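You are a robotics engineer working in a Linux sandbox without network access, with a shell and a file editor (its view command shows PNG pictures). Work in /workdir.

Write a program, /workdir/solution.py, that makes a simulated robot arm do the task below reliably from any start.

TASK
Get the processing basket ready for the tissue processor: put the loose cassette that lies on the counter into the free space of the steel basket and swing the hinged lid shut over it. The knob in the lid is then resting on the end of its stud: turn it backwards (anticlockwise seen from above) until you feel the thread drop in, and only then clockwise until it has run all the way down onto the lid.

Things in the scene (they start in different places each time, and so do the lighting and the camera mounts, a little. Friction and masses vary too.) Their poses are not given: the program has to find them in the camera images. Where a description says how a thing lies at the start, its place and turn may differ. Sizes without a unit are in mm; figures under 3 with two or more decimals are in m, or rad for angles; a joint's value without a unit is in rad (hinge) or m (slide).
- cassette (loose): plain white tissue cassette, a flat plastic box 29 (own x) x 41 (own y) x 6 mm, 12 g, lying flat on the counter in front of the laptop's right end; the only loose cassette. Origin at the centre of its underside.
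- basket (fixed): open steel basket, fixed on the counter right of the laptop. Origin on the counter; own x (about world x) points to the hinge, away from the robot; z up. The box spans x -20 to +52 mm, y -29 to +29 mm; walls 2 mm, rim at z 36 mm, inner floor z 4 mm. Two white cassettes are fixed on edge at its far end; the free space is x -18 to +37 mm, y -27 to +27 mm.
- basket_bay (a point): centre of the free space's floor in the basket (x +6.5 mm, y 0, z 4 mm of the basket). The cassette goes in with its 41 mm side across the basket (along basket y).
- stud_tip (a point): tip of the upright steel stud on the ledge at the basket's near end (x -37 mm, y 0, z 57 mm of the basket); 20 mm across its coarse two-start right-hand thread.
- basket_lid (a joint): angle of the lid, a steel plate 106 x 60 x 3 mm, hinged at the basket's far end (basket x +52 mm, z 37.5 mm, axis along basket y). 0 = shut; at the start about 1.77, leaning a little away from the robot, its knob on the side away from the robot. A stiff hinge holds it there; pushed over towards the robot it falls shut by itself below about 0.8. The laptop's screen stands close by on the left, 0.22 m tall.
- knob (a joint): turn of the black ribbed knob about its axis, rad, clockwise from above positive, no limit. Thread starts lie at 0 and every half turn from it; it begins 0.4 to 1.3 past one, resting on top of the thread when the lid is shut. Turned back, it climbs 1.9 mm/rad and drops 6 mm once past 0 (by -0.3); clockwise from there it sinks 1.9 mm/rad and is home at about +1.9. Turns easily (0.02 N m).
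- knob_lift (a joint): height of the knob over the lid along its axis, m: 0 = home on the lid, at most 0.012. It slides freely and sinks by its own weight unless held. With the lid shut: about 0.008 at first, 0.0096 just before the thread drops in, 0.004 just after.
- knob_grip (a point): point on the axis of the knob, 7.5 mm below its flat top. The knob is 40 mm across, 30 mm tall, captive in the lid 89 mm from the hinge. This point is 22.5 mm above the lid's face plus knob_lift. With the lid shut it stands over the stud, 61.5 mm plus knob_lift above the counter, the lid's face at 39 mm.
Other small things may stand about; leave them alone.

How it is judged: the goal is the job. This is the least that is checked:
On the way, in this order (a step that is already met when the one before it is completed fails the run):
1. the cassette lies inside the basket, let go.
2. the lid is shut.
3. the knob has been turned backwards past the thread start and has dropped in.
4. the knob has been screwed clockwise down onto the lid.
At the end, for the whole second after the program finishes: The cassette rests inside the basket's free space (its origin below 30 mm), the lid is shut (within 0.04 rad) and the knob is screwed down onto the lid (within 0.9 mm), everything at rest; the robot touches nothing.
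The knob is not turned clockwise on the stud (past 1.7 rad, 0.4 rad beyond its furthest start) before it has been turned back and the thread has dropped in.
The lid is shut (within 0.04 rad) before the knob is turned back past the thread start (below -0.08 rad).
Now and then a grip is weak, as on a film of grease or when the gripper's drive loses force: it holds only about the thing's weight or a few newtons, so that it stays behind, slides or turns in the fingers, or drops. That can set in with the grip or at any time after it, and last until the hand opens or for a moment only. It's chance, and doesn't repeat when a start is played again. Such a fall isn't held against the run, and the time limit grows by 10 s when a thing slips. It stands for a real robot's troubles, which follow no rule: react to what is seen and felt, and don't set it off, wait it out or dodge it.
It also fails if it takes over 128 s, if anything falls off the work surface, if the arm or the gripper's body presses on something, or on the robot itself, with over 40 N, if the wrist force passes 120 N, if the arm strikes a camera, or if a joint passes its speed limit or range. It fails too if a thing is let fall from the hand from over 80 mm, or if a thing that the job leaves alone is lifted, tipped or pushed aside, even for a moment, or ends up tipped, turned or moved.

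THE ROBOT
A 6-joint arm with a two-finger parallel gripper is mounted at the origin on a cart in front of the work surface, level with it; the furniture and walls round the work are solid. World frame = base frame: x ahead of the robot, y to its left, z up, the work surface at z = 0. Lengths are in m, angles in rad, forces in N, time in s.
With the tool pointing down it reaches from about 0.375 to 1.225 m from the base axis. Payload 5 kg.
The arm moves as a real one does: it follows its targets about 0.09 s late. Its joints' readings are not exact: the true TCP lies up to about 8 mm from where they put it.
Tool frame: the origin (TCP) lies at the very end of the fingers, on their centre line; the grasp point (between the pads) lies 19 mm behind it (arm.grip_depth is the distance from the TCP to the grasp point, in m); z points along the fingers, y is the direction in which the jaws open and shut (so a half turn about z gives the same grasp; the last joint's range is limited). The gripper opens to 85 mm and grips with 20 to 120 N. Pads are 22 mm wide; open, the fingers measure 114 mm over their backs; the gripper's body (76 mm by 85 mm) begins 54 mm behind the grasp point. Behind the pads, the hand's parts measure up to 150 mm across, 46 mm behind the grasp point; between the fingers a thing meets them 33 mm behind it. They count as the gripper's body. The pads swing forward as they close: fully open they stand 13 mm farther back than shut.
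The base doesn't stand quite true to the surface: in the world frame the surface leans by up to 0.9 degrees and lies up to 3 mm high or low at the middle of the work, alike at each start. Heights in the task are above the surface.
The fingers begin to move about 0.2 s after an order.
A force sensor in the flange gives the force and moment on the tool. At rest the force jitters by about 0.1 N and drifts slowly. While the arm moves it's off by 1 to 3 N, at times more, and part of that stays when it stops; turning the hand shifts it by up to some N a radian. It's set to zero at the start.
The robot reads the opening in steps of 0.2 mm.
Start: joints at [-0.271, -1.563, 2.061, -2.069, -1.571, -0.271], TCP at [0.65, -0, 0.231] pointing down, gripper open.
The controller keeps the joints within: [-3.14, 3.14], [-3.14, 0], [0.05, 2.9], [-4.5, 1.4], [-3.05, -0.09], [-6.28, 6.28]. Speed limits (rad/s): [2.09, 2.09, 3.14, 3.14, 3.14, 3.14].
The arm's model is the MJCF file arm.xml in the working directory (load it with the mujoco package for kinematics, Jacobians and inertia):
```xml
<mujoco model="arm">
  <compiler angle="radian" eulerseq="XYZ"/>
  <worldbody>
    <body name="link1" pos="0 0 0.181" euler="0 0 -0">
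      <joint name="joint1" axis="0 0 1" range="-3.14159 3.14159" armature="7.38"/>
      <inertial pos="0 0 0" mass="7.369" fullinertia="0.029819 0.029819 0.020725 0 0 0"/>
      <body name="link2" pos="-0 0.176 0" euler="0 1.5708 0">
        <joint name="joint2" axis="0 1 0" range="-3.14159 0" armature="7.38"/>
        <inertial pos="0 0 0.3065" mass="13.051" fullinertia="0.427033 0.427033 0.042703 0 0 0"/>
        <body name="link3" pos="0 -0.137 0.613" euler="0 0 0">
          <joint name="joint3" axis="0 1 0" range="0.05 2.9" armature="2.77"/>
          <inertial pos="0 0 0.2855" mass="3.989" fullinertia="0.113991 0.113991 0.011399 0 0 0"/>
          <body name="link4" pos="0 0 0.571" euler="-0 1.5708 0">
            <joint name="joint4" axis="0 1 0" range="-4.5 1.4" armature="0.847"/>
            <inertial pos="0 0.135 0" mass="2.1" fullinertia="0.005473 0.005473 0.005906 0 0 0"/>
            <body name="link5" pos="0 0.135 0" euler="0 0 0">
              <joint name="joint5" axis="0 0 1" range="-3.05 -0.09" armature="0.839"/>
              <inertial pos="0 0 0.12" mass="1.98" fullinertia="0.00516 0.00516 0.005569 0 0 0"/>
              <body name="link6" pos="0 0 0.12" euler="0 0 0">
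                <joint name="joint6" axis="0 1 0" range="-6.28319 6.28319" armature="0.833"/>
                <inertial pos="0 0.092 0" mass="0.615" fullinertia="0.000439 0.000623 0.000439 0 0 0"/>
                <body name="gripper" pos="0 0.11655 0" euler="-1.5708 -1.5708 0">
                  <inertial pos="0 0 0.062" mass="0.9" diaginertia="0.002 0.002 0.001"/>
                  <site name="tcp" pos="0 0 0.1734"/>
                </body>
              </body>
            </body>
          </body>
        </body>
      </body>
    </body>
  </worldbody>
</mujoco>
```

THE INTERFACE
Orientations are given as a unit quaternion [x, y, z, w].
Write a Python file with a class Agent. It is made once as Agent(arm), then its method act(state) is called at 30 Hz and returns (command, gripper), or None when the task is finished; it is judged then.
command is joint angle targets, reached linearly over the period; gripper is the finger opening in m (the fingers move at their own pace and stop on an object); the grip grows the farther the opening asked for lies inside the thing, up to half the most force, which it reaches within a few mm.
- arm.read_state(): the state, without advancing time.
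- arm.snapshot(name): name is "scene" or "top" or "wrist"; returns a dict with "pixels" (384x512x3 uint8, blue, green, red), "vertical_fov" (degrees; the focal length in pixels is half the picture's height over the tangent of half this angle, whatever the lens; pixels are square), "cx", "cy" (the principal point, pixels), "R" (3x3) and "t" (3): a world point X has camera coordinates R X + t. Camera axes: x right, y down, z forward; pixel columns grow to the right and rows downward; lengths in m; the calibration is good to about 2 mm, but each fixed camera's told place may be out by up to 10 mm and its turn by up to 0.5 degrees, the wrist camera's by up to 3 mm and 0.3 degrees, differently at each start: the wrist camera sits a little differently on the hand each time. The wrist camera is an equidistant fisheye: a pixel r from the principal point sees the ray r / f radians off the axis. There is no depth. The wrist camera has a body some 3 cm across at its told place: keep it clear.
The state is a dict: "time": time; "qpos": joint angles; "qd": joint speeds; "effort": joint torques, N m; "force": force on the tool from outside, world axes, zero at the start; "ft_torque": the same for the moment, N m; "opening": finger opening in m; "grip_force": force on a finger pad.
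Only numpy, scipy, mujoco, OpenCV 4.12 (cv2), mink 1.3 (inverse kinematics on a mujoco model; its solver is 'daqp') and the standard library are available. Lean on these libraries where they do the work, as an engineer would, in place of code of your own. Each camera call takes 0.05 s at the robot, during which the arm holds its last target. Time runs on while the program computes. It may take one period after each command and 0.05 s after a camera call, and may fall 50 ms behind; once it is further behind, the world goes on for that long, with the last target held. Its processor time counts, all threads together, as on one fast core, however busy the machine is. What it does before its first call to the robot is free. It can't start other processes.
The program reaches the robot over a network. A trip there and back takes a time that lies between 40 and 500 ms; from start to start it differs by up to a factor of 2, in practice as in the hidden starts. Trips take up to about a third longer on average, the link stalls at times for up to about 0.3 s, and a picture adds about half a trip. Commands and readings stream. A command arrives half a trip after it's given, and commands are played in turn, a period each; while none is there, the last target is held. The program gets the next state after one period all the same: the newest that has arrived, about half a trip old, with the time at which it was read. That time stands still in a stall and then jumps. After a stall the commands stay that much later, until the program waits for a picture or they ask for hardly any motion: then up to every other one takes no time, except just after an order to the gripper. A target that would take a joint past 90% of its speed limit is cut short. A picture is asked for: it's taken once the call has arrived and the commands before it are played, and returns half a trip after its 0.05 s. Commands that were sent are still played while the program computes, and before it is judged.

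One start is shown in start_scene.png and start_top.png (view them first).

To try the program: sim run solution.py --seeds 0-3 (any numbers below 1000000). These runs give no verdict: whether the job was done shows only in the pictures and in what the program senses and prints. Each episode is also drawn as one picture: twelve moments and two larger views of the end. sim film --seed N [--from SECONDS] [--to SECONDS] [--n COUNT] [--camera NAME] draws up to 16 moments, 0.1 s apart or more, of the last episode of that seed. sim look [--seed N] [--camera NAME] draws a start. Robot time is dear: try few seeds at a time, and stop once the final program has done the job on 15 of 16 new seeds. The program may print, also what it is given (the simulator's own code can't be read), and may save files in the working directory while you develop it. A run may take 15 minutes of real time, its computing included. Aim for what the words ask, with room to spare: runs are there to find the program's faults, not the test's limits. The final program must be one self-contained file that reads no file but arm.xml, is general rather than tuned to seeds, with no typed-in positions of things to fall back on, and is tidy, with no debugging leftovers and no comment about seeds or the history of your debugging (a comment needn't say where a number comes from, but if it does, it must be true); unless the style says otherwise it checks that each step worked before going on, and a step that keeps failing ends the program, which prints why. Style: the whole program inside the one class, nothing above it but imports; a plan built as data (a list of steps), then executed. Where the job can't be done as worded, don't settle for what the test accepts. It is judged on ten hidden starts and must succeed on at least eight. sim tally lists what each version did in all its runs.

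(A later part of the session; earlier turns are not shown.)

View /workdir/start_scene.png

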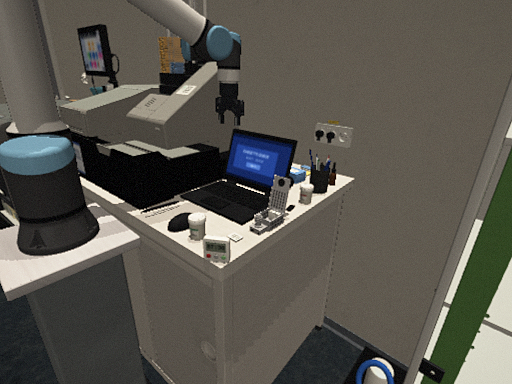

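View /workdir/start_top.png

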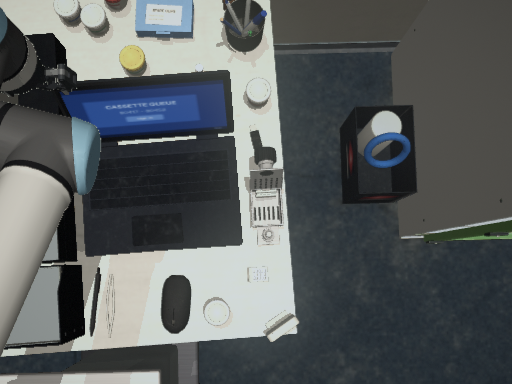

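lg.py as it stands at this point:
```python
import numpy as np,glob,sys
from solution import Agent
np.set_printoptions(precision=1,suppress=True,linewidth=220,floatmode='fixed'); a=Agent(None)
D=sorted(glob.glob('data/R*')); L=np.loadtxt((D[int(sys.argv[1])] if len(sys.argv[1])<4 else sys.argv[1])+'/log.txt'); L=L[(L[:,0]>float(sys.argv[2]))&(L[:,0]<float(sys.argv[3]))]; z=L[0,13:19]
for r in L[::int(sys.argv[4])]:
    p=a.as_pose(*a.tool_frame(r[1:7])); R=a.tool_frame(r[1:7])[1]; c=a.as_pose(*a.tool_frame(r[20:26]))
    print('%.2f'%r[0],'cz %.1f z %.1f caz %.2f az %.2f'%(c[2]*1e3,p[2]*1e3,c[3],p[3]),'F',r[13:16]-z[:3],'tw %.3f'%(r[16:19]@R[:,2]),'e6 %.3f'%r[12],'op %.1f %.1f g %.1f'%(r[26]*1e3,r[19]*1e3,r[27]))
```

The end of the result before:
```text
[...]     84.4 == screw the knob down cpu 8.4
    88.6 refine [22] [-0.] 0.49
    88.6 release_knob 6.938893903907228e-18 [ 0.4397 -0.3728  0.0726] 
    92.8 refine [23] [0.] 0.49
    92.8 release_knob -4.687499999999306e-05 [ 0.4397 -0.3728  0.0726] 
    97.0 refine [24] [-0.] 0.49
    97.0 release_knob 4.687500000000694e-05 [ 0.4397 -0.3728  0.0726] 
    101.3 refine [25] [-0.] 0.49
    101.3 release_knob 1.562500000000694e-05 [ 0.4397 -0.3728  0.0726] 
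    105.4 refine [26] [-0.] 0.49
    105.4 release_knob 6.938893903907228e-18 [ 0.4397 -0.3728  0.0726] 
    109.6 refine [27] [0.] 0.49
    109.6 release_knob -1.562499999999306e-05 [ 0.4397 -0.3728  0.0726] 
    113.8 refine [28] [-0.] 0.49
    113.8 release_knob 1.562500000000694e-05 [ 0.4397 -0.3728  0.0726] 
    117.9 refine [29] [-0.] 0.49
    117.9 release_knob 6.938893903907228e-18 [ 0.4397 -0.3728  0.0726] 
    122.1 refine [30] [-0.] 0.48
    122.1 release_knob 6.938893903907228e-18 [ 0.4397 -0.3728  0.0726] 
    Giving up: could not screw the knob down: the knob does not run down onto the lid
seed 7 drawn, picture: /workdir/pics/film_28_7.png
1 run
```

```bash
cd /workdir && python lg.py -1 35.4 47 4; echo; python lg.py -1 63.6 76 4
```

View /workdir/pics/film_28_7.png

```text
35.45 cz 65.8 z 65.8 caz 0.76 az 0.76 F [0.0 0.0 0.0] tw 0.002 e6 -0.012 op 38.0 52.0 g 0.0
35.58 cz 65.8 z 65.8 caz 0.76 az 0.76 F [-0.3  0.1  0.0] tw 0.005 e6 -0.014 op 38.0 52.0 g 0.0
35.72 cz 65.8 z 65.8 caz 0.76 az 0.76 F [-0.0 -0.0 -0.2] tw 0.008 e6 -0.021 op 38.0 52.0 g 0.0
35.85 cz 65.8 z 65.8 caz 0.76 az 0.76 F [-0.2  0.0 -0.2] tw 0.018 e6 0.005 op 38.0 52.0 g 0.0
35.98 cz 65.8 z 65.8 caz 0.77 az 0.76 F [-0.2 -0.0 -0.2] tw 0.018 e6 -0.000 op 38.0 39.1 g 0.0
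36.09 cz 65.9 z 65.8 caz 0.82 az 0.76 F [ 0.6 -0.4 -0.1] tw 0.021 e6 -0.007 op 38.0 38.0 g 1.2
36.24 cz 66.1 z 65.8 caz 0.92 az 0.76 F [ 0.5 -0.7 -0.3] tw 0.019 e6 -0.227 op 38.0 38.0 g 1.2
36.38 cz 66.3 z 65.8 caz 1.03 az 0.77 F [-0.8  2.0 -0.4] tw 0.046 e6 -2.584 op 38.0 38.0 g 1.2
36.52 cz 66.5 z 65.9 caz 1.13 az 0.82 F [-2.3  4.3  2.0] tw 0.011 e6 -2.929 op 38.0 38.0 g 2.0
36.60 cz 66.6 z 65.9 caz 1.19 az 0.88 F [-3.6  4.3  4.4] tw -0.014 e6 -1.586 op 38.0 38.0 g 2.4
36.78 cz 66.7 z 66.0 caz 1.20 az 1.03 F [-2.3  3.6  3.0] tw -0.009 e6 -0.234 op 38.0 38.0 g 1.5
36.91 cz 66.7 z 66.2 caz 1.20 az 1.12 F [-0.6  2.1  2.0] tw 0.044 e6 2.022 op 38.0 38.0 g 1.2
37.05 cz 66.7 z 66.4 caz 1.20 az 1.18 F [ 2.3 -0.7 -1.0] tw 0.046 e6 2.701 op 38.0 38.0 g 1.7
37.18 cz 66.7 z 66.5 caz 1.20 az 1.20 F [ 2.5 -0.0 -1.7] tw 0.036 e6 0.615 op 38.0 38.0 g 1.6
37.32 cz 66.6 z 66.6 caz 1.20 az 1.20 F [ 1.6 -0.1 -1.2] tw 0.025 e6 0.038 op 38.0 38.0 g 1.3
37.46 cz 66.5 z 66.6 caz 1.20 az 1.20 F [ 1.3 -0.2 -1.4] tw 0.031 e6 -0.010 op 38.0 38.0 g 1.3
37.59 cz 66.2 z 66.6 caz 1.20 az 1.20 F [ 1.3 -0.0 -1.3] tw 0.005 e6 -0.003 op 38.0 38.0 g 1.3
37.72 cz 65.8 z 66.6 caz 1.20 az 1.20 F [ 1.5  0.1 -1.3] tw 0.004 e6 -0.011 op 38.0 38.0 g 1.3
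37.83 cz 65.4 z 66.6 caz 1.20 az 1.20 F [ 1.3 -0.2 -1.1] tw 0.025 e6 -0.012 op 38.0 38.0 g 1.3
37.95 cz 65.0 z 66.3 caz 1.20 az 1.20 F [ 1.2  0.5 -0.6] tw 0.038 e6 -0.019 op 38.0 38.0 g 1.3
38.12 cz 65.0 z 65.9 caz 1.20 az 1.20 F [0.6 1.0 2.2] tw 0.039 e6 -0.003 op 52.0 38.0 g 1.1
38.23 cz 65.0 z 65.6 caz 1.20 az 1.20 F [0.3 1.4 2.1] tw 0.020 e6 -0.022 op 52.0 38.0 g 1.2
38.38 cz 65.0 z 65.2 caz 1.20 az 1.20 F [0.3 1.1 2.5] tw 0.026 e6 -0.030 op 52.0 38.0 g 1.2
38.52 cz 65.0 z 65.1 caz 1.20 az 1.20 F [ 0.4  1.2 -0.6] tw 0.014 e6 -0.010 op 52.0 38.7 g 0.0
38.65 cz 65.2 z 65.0 caz 1.17 az 1.20 F [0.2 1.0 0.0] tw 0.033 e6 0.004 op 52.0 52.0 g 0.0
38.78 cz 65.6 z 65.0 caz 1.09 az 1.20 F [ 0.4  1.3 -0.1] tw 0.000 e6 -0.005 op 52.0 52.0 g 0.0
38.92 cz 65.8 z 64.9 caz 0.94 az 1.20 F [ 0.2  1.3 -0.0] tw 0.020 e6 0.893 op 52.0 52.0 g 0.0
39.03 cz 65.8 z 64.9 caz 0.82 az 1.19 F [-0.0  1.3 -0.0] tw -0.001 e6 3.302 op 52.0 52.0 g 0.0
39.18 cz 65.8 z 64.9 caz 0.77 az 1.11 F [-0.5  1.3  1.5] tw 0.010 e6 4.111 op 52.0 52.0 g 0.0
39.31 cz 65.8 z 64.9 caz 0.76 az 0.99 F [-0.4  1.6  0.8] tw 0.011 e6 0.522 op 52.0 52.0 g 0.0
39.46 cz 65.8 z 65.6 caz 0.76 az 0.85 F [0.4 0.2 0.7] tw 0.001 e6 -3.656 op 38.0 52.0 g 0.0
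40.03 cz 65.8 z 65.8 caz 0.76 az 0.76 F [-0.9  0.5  0.4] tw 0.007 e6 -0.004 op 38.0 52.0 g 0.0
40.18 cz 65.8 z 65.8 caz 0.76 az 0.76 F [-0.5  0.7  0.5] tw 0.011 e6 0.001 op 38.0 52.0 g 0.0
40.31 cz 65.8 z 65.8 caz 0.76 az 0.76 F [-0.9  0.3  0.4] tw 0.021 e6 0.005 op 38.0 52.0 g 0.0
40.45 cz 65.9 z 65.8 caz 0.76 az 0.76 F [-1.0  0.5  0.5] tw 0.012 e6 0.008 op 38.0 45.0 g 0.0
40.59 cz 66.1 z 65.9 caz 0.80 az 0.76 F [0.0 0.3 0.2] tw 0.040 e6 -0.007 op 38.0 38.0 g 1.3
40.72 cz 66.4 z 65.9 caz 0.89 az 0.76 F [0.0 0.3 0.1] tw 0.028 e6 -0.013 op 38.0 38.0 g 1.3
40.86 cz 66.6 z 65.9 caz 1.00 az 0.76 F [ 0.5  0.7 -0.6] tw 0.033 e6 -1.386 op 38.0 38.0 g 1.2
40.96 cz 66.8 z 66.0 caz 1.10 az 0.78 F [-0.6  2.0 -1.1] tw 0.052 e6 -3.343 op 38.0 38.0 g 1.1
41.10 cz 67.0 z 66.1 caz 1.18 az 0.86 F [-0.7  1.9 -0.5] tw 0.068 e6 -2.153 op 38.0 38.0 g 1.2
41.26 cz 67.0 z 66.2 caz 1.20 az 0.98 F [-0.9  1.2  0.2] tw 0.050 e6 -0.620 op 38.0 38.0 g 0.9
41.40 cz 67.0 z 66.4 caz 1.20 az 1.09 F [-0.6  0.3 -1.4] tw 0.052 e6 1.299 op 38.0 38.0 g 1.1
41.52 cz 67.0 z 66.6 caz 1.20 az 1.17 F [ 0.8  0.4 -1.7] tw 0.041 e6 3.210 op 38.0 38.0 g 1.7
41.64 cz 67.0 z 66.8 caz 1.20 az 1.19 F [ 1.2  0.2 -1.5] tw 0.049 e6 1.711 op 38.0 38.0 g 1.7
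41.79 cz 67.0 z 67.0 caz 1.20 az 1.20 F [ 1.3  0.3 -1.4] tw 0.035 e6 0.100 op 38.0 38.0 g 1.5
41.91 cz 66.9 z 67.0 caz 1.20 az 1.20 F [ 0.3  0.3 -1.6] tw 0.029 e6 0.012 op 38.0 38.0 g 1.4
42.05 cz 66.6 z 67.0 caz 1.20 az 1.20 F [ 0.6  0.0 -1.6] tw 0.033 e6 -0.009 op 38.0 38.0 g 1.4
42.19 cz 66.2 z 67.0 caz 1.20 az 1.20 F [ 0.6  0.0 -1.3] tw 0.029 e6 -0.028 op 38.0 38.0 g 1.4
42.31 cz 65.8 z 66.9 caz 1.20 az 1.20 F [ 0.5  0.0 -1.5] tw 0.037 e6 -0.009 op 38.0 38.0 g 1.4
42.45 cz 65.4 z 66.7 caz 1.20 az 1.20 F [-0.1 -0.1 -1.6] tw 0.028 e6 -0.000 op 38.0 38.0 g 1.4
42.54 cz 65.0 z 66.5 caz 1.20 az 1.20 F [ 0.4 -0.1 -1.4] tw 0.042 e6 -0.009 op 38.0 38.0 g 1.4
42.73 cz 64.6 z 65.9 caz 1.20 az 1.20 F [ 0.1  0.2 -1.0] tw 0.028 e6 -0.016 op 38.0 38.0 g 1.4
42.86 cz 64.3 z 65.5 caz 1.20 az 1.20 F [ 0.2 -0.0 -1.3] tw 0.033 e6 -0.003 op 38.0 38.0 g 1.4
42.99 cz 64.1 z 65.1 caz 1.20 az 1.20 F [ 0.1 -0.2 -1.1] tw 0.049 e6 -0.007 op 38.0 38.0 g 1.4
43.10 cz 64.0 z 64.8 caz 1.20 az 1.20 F [ 0.2 -0.2 -0.9] tw 0.026 e6 -0.015 op 38.0 38.0 g 1.4
43.25 cz 64.0 z 64.3 caz 1.20 az 1.20 F [ 0.7  0.2 -1.0] tw 0.026 e6 -0.011 op 52.0 38.0 g 1.4
43.36 cz 64.0 z 64.1 caz 1.20 az 1.20 F [-0.0  0.3 -1.0] tw 0.034 e6 -0.017 op 52.0 38.0 g 1.4
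43.36 cz 64.0 z 64.1 caz 1.20 az 1.20 F [-0.0  0.3 -1.0] tw 0.034 e6 -0.017 op 52.0 38.0 g 1.4
43.66 cz 64.0 z 64.0 caz 1.20 az 1.20 F [-0.2  0.2 -1.1] tw 0.044 e6 -0.004 op 52.0 38.0 g 1.4
43.79 cz 64.4 z 64.0 caz 1.19 az 1.20 F [-0.8  1.3  0.2] tw 0.033 e6 0.003 op 52.0 51.5 g 0.0
43.90 cz 65.4 z 64.0 caz 1.12 az 1.20 F [-0.5  1.0 -0.4] tw 0.035 e6 -0.008 op 52.0 52.0 g 0.0
44.05 cz 66.1 z 64.0 caz 0.99 az 1.20 F [-0.8  0.9  0.0] tw 0.033 e6 -0.004 op 52.0 52.0 g 0.0
44.18 cz 66.2 z 64.0 caz 0.85 az 1.20 F [-0.8  1.1 -0.2] tw 0.028 e6 0.230 op 52.0 52.0 g 0.0
44.29 cz 66.2 z 64.1 caz 0.78 az 1.19 F [-0.3  0.5  0.0] tw 0.025 e6 2.283 op 52.0 52.0 g 0.0
44.46 cz 66.2 z 64.7 caz 0.76 az 1.13 F [-0.8  0.7  0.9] tw 0.008 e6 4.515 op 52.0 52.0 g 0.0
44.58 cz 66.2 z 65.0 caz 0.76 az 1.03 F [-0.0  0.9  0.2] tw 0.023 e6 2.001 op 52.0 52.0 g 0.0
45.27 cz 66.2 z 66.2 caz 0.76 az 0.76 F [-0.9  0.3 -0.6] tw 0.008 e6 -0.004 op 38.0 52.0 g 0.0
45.42 cz 66.2 z 66.2 caz 0.76 az 0.76 F [-0.8  0.2 -0.4] tw 0.015 e6 0.004 op 38.0 52.0 g 0.0
45.57 cz 66.2 z 66.2 caz 0.76 az 0.76 F [-0.9  0.2 -0.5] tw -0.011 e6 0.007 op 38.0 52.0 g 0.0
45.67 cz 66.2 z 66.2 caz 0.76 az 0.76 F [-0.9  0.4 -0.8] tw 0.018 e6 -0.004 op 38.0 52.0 g 0.0
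45.83 cz 64.8 z 66.2 caz 0.77 az 0.76 F [ 0.6 -0.6 -0.0] tw 0.036 e6 -0.013 op 38.0 38.2 g 0.8
45.91 cz 62.3 z 66.2 caz 0.83 az 0.76 F [ 0.3 -0.8 -0.7] tw 0.028 e6 -0.002 op 38.0 38.0 g 0.9
46.08 cz 61.7 z 66.2 caz 0.92 az 0.76 F [ 0.0 -0.4 -0.2] tw 0.010 e6 -0.031 op 38.0 38.0 g 0.9
46.19 cz 61.8 z 65.7 caz 0.99 az 0.76 F [-1.2  1.8  2.0] tw 0.009 e6 -1.735 op 38.0 38.0 g 0.9
46.34 cz 61.8 z 63.2 caz 1.01 az 0.81 F [-2.6  5.1  5.7] tw -0.035 e6 -3.142 op 38.0 38.0 g 2.9
46.49 cz 61.8 z 61.6 caz 1.01 az 0.91 F [-0.2  2.4  3.0] tw 0.028 e6 0.573 op 52.0 38.0 g 1.4
46.62 cz 61.8 z 61.6 caz 1.01 az 0.98 F [ 1.3 -1.1  0.6] tw 0.061 e6 3.063 op 52.0 38.0 g 1.4
46.73 cz 61.8 z 61.8 caz 1.01 az 1.00 F [ 0.9 -1.7 -0.1] tw 0.056 e6 1.877 op 52.0 38.0 g 1.6
46.90 cz 61.8 z 61.9 caz 1.01 az 1.01 F [ 0.1 -1.0 -1.2] tw 0.048 e6 0.073 op 52.0 38.0 g 1.4

63.62 cz 59.1 z 59.1 caz 0.76 az 0.76 F [0.0 0.0 0.0] tw 0.015 e6 -0.012 op 52.0 52.0 g 0.0
63.72 cz 58.8 z 59.1 caz 0.80 az 0.76 F [0.1 0.2 0.1] tw 0.005 e6 -0.001 op 52.0 52.0 g 0.0
63.85 cz 58.4 z 59.1 caz 0.91 az 0.76 F [-0.4 -0.2  0.3] tw 0.015 e6 0.008 op 52.0 52.0 g 0.0
64.01 cz 58.3 z 59.1 caz 1.05 az 0.76 F [ 0.0 -0.4 -0.1] tw 0.018 e6 -1.592 op 52.0 52.0 g 0.0
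64.11 cz 58.3 z 59.0 caz 1.16 az 0.78 F [ 0.4 -0.5  0.1] tw 0.019 e6 -3.473 op 52.0 52.0 g 0.0
64.28 cz 58.3 z 58.4 caz 1.20 az 0.89 F [-0.6  0.4 -0.6] tw 0.032 e6 -3.719 op 52.0 52.0 g 0.0
64.39 cz 58.3 z 57.8 caz 1.20 az 1.00 F [ 0.0  0.4 -1.9] tw 0.004 e6 -0.926 op 38.0 52.0 g 0.0
64.53 cz 58.3 z 57.8 caz 1.20 az 1.13 F [-1.4  1.4  0.1] tw 0.000 e6 3.516 op 38.0 52.0 g 0.0
64.66 cz 58.3 z 57.9 caz 1.20 az 1.18 F [-1.6  0.3  0.2] tw 0.008 e6 2.970 op 38.0 52.0 g 0.0
64.81 cz 58.3 z 58.1 caz 1.20 az 1.20 F [-0.3  0.5 -0.5] tw 0.011 e6 0.419 op 38.0 52.0 g 0.0
64.93 cz 58.3 z 58.3 caz 1.19 az 1.20 F [-0.3  0.5 -0.6] tw 0.008 e6 0.054 op 38.0 47.3 g 0.0
65.04 cz 58.2 z 58.3 caz 1.14 az 1.20 F [ 0.8  0.4 -0.6] tw 0.031 e6 -0.001 op 38.0 38.0 g 0.9
65.22 cz 58.0 z 58.3 caz 1.04 az 1.20 F [ 0.6  0.1 -0.5] tw 0.018 e6 0.103 op 38.0 38.0 g 1.2
65.35 cz 57.8 z 58.2 caz 0.93 az 1.19 F [1.3 0.4 0.3] tw 0.027 e6 2.470 op 38.0 38.0 g 1.4
65.45 cz 57.6 z 58.1 caz 0.83 az 1.17 F [ 1.7 -0.0  2.0] tw 0.075 e6 3.552 op 38.0 38.0 g 1.5
65.59 cz 57.5 z 57.8 caz 0.77 az 1.08 F [-0.1 -0.5  2.2] tw 0.038 e6 1.375 op 38.0 38.0 g 1.2
65.74 cz 57.4 z 57.5 caz 0.76 az 0.96 F [-1.7  1.1  1.9] tw -0.003 e6 0.128 op 38.0 38.0 g 1.3
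65.88 cz 57.4 z 57.4 caz 0.76 az 0.86 F [-2.0  0.8 -0.3] tw 0.014 e6 -1.721 op 38.0 38.0 g 1.2
66.01 cz 57.4 z 57.5 caz 0.76 az 0.79 F [-2.7  0.6 -1.2] tw 0.036 e6 -2.884 op 38.0 38.0 g 1.0
66.13 cz 57.4 z 57.4 caz 0.76 az 0.76 F [-1.1  0.2 -1.5] tw 0.047 e6 -1.134 op 38.0 38.0 g 1.0
66.27 cz 57.4 z 57.5 caz 0.76 az 0.76 F [-0.4 -1.0 -1.2] tw 0.048 e6 -0.099 op 52.0 38.0 g 1.2
66.40 cz 57.4 z 57.5 caz 0.76 az 0.76 F [-0.0 -1.0 -0.9] tw 0.029 e6 -0.026 op 52.0 38.0 g 1.3
66.53 cz 57.4 z 57.5 caz 0.76 az 0.76 F [-0.2 -1.0 -1.0] tw 0.046 e6 -0.018 op 52.0 38.0 g 1.3
66.67 cz 57.4 z 57.5 caz 0.76 az 0.76 F [-0.1 -1.2 -1.2] tw 0.040 e6 -0.008 op 52.0 38.0 g 1.3
66.80 cz 57.5 z 57.5 caz 0.76 az 0.76 F [-0.9  0.2 -0.1] tw 0.020 e6 0.004 op 52.0 40.5 g 0.0
66.92 cz 57.9 z 57.5 caz 0.76 az 0.76 F [-1.2 -0.3 -0.1] tw 0.021 e6 0.008 op 52.0 52.0 g 0.0
67.08 cz 58.3 z 57.5 caz 0.76 az 0.76 F [-0.8 -0.4 -0.2] tw 0.000 e6 0.004 op 52.0 52.0 g 0.0
67.20 cz 58.3 z 57.5 caz 0.76 az 0.76 F [-1.0  0.0 -0.1] tw 0.016 e6 -0.001 op 52.0 52.0 g 0.0
67.79 cz 58.2 z 58.3 caz 0.77 az 0.76 F [-1.2 -0.4 -0.2] tw 0.012 e6 -0.009 op 52.0 52.0 g 0.0
67.92 cz 57.9 z 58.3 caz 0.82 az 0.76 F [-1.0 -0.2 -0.2] tw 0.039 e6 0.004 op 52.0 52.0 g 0.0
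68.06 cz 57.5 z 58.3 caz 0.94 az 0.76 F [-1.2 -0.2 -0.1] tw 0.024 e6 -0.205 op 52.0 52.0 g 0.0
68.16 cz 57.4 z 58.3 caz 1.08 az 0.77 F [-0.9 -0.5 -0.7] tw 0.008 e6 -1.900 op 52.0 52.0 g 0.0
68.28 cz 57.4 z 58.1 caz 1.17 az 0.80 F [ 0.3 -0.3 -0.3] tw 0.014 e6 -4.023 op 52.0 52.0 g 0.0
68.46 cz 57.4 z 57.2 caz 1.20 az 0.95 F [-2.0 -0.3 -0.5] tw 0.025 e6 -2.002 op 52.0 52.0 g 0.0
68.59 cz 57.4 z 56.8 caz 1.20 az 1.08 F [-0.6  0.6 -0.0] tw 0.018 e6 2.714 op 38.0 52.0 g 0.0
68.72 cz 57.4 z 56.9 caz 1.20 az 1.16 F [-0.4  0.9 -0.8] tw 0.022 e6 3.690 op 38.0 52.0 g 0.0
68.83 cz 57.4 z 57.1 caz 1.20 az 1.19 F [-0.8  0.4 -0.0] tw 0.020 e6 1.454 op 38.0 52.0 g 0.0
68.99 cz 57.4 z 57.4 caz 1.20 az 1.20 F [-0.6  0.3 -0.2] tw 0.017 e6 0.121 op 38.0 52.0 g 0.0
69.12 cz 57.4 z 57.4 caz 1.18 az 1.20 F [-0.4  0.0 -1.0] tw 0.015 e6 0.024 op 38.0 41.2 g 0.0
69.25 cz 57.3 z 57.5 caz 1.12 az 1.20 F [ 0.7  0.1 -0.4] tw 0.028 e6 -0.018 op 38.0 38.0 g 1.2
69.38 cz 57.1 z 57.5 caz 1.01 az 1.20 F [ 0.6 -0.2 -0.7] tw 0.015 e6 0.142 op 38.0 38.0 g 1.2
69.53 cz 56.9 z 57.4 caz 0.91 az 1.19 F [2.6 0.0 0.7] tw 0.038 e6 2.839 op 38.0 38.0 g 1.5
69.63 cz 56.7 z 57.2 caz 0.81 az 1.15 F [2.2 0.3 1.7] tw 0.054 e6 3.315 op 38.0 38.0 g 1.4
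69.77 cz 56.6 z 56.9 caz 0.77 az 1.06 F [0.1 1.7 2.1] tw 0.034 e6 0.962 op 38.0 38.0 g 1.2
69.93 cz 56.6 z 56.6 caz 0.76 az 0.93 F [-1.6  1.7  1.5] tw -0.004 e6 -0.257 op 38.0 38.0 g 1.3
70.06 cz 56.6 z 56.5 caz 0.76 az 0.84 F [-1.6  0.9  0.2] tw 0.016 e6 -2.299 op 38.0 38.0 g 1.2
70.17 cz 56.6 z 56.6 caz 0.76 az 0.78 F [-2.0  0.8 -0.6] tw 0.041 e6 -2.803 op 38.0 38.0 g 1.0
70.32 cz 56.6 z 56.6 caz 0.76 az 0.76 F [-0.3  0.1 -1.1] tw 0.035 e6 -0.646 op 38.0 38.0 g 1.0
70.46 cz 56.6 z 56.6 caz 0.76 az 0.76 F [ 0.1 -0.5 -0.7] tw 0.042 e6 -0.063 op 52.0 38.0 g 1.2
70.60 cz 56.6 z 56.6 caz 0.76 az 0.76 F [ 0.2 -0.8 -0.8] tw 0.043 e6 -0.026 op 52.0 38.0 g 1.3
70.72 cz 56.6 z 56.6 caz 0.76 az 0.76 F [ 0.2 -0.8 -1.0] tw 0.046 e6 -0.023 op 52.0 38.0 g 1.3
70.85 cz 56.6 z 56.6 caz 0.76 az 0.76 F [ 0.0 -0.6 -0.7] tw 0.070 e6 -0.020 op 52.0 38.0 g 1.3
70.95 cz 56.7 z 56.6 caz 0.76 az 0.76 F [-0.6  0.1 -0.0] tw 0.011 e6 0.004 op 52.0 43.8 g 0.0
71.12 cz 57.2 z 56.6 caz 0.76 az 0.76 F [-0.5  0.0 -0.2] tw 0.020 e6 0.022 op 52.0 52.0 g 0.0
71.25 cz 57.4 z 56.6 caz 0.76 az 0.76 F [-0.7  0.5  0.0] tw 0.010 e6 -0.015 op 52.0 52.0 g 0.0
71.39 cz 57.4 z 56.7 caz 0.76 az 0.76 F [-0.5  0.7  0.0] tw 0.012 e6 -0.014 op 52.0 52.0 g 0.0
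72.01 cz 57.3 z 57.4 caz 0.78 az 0.76 F [-0.7  0.2  0.2] tw 0.029 e6 -0.001 op 52.0 52.0 g 0.0
72.12 cz 57.0 z 57.4 caz 0.85 az 0.76 F [-0.7 -0.3 -0.0] tw 0.017 e6 0.003 op 52.0 52.0 g 0.0
72.22 cz 56.8 z 57.4 caz 0.98 az 0.76 F [-0.9 -0.2 -0.1] tw 0.020 e6 -0.321 op 52.0 52.0 g 0.0
72.39 cz 56.7 z 57.4 caz 1.11 az 0.78 F [-0.9 -0.1 -0.7] tw 0.023 e6 -1.942 op 52.0 52.0 g 0.0
72.52 cz 56.7 z 57.2 caz 1.18 az 0.83 F [-1.3 -1.7 -1.1] tw 0.024 e6 -4.499 op 52.0 52.0 g 0.0
72.67 cz 56.7 z 56.4 caz 1.20 az 0.97 F [ 0.6 -0.0 -0.1] tw 0.029 e6 -1.078 op 52.0 52.0 g 0.0
72.80 cz 56.7 z 56.1 caz 1.20 az 1.10 F [-0.2  1.4 -1.3] tw 0.004 e6 3.235 op 38.0 52.0 g 0.0
72.89 cz 56.7 z 56.2 caz 1.20 az 1.16 F [ 0.0  0.4 -0.6] tw 0.004 e6 3.844 op 38.0 52.0 g 0.0
73.07 cz 56.7 z 56.5 caz 1.20 az 1.20 F [-0.4  0.8 -0.5] tw 0.012 e6 0.947 op 38.0 52.0 g 0.0
73.20 cz 56.7 z 56.7 caz 1.20 az 1.20 F [-0.3  0.6 -0.7] tw 0.019 e6 0.067 op 38.0 51.5 g 0.0
73.30 cz 56.7 z 56.7 caz 1.17 az 1.20 F [-0.4  0.4 -0.6] tw 0.024 e6 0.009 op 38.0 38.7 g 0.0
73.46 cz 56.5 z 56.8 caz 1.09 az 1.20 F [ 0.6  0.3 -0.3] tw 0.026 e6 -0.009 op 38.0 38.0 g 1.2
73.60 cz 56.3 z 56.7 caz 0.99 az 1.20 F [ 0.7  0.5 -0.3] tw 0.025 e6 0.690 op 38.0 38.0 g 1.2
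73.73 cz 56.1 z 56.7 caz 0.88 az 1.19 F [1.6 1.2 0.8] tw 0.054 e6 3.197 op 38.0 38.0 g 1.5
73.88 cz 56.0 z 56.4 caz 0.79 az 1.12 F [ 1.7 -0.4  2.0] tw 0.044 e6 2.550 op 38.0 38.0 g 1.3
74.00 cz 55.9 z 56.1 caz 0.76 az 1.03 F [0.1 2.0 2.5] tw 0.009 e6 0.531 op 38.0 38.0 g 1.3
74.13 cz 55.9 z 55.9 caz 0.76 az 0.92 F [-1.7  1.3  3.3] tw -0.020 e6 -0.354 op 38.0 38.0 g 1.5
74.27 cz 55.9 z 55.9 caz 0.76 az 0.83 F [-2.4  1.2  1.8] tw -0.017 e6 -2.628 op 38.0 38.0 g 1.7
74.36 cz 55.9 z 56.0 caz 0.76 az 0.78 F [-2.9  1.2  0.8] tw 0.005 e6 -2.852 op 38.0 38.0 g 1.5
74.53 cz 55.9 z 56.0 caz 0.76 az 0.76 F [-0.5  0.2  0.3] tw 0.023 e6 -0.385 op 38.0 38.0 g 1.1
74.67 cz 55.9 z 56.0 caz 0.76 az 0.76 F [-0.2 -0.6  1.2] tw 0.032 e6 -0.039 op 52.0 38.0 g 1.1
74.80 cz 55.9 z 56.0 caz 0.76 az 0.76 F [-0.3 -0.2  1.1] tw 0.018 e6 -0.043 op 52.0 38.0 g 1.1
74.93 cz 55.9 z 56.0 caz 0.76 az 0.76 F [-0.2 -0.7  0.9] tw 0.025 e6 -0.034 op 52.0 38.0 g 1.1
75.06 cz 55.9 z 56.0 caz 0.76 az 0.76 F [-0.1 -0.4  1.0] tw 0.024 e6 -0.022 op 52.0 38.0 g 1.1
75.18 cz 56.0 z 55.9 caz 0.76 az 0.76 F [-0.1  0.0 -0.2] tw 0.011 e6 0.021 op 52.0 47.5 g 0.0
75.29 cz 56.5 z 55.9 caz 0.76 az 0.76 F [-0.4 -0.4  0.1] tw 0.007 e6 0.003 op 52.0 52.0 g 0.0
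75.44 cz 56.7 z 55.9 caz 0.76 az 0.76 F [-0.2 -0.1 -0.3] tw 0.005 e6 -0.015 op 52.0 52.0 g 0.0
75.60 cz 56.7 z 56.0 caz 0.76 az 0.76 F [-0.3 -0.3 -0.1] tw -0.000 e6 0.001 op 52.0 52.0 g 0.0
```

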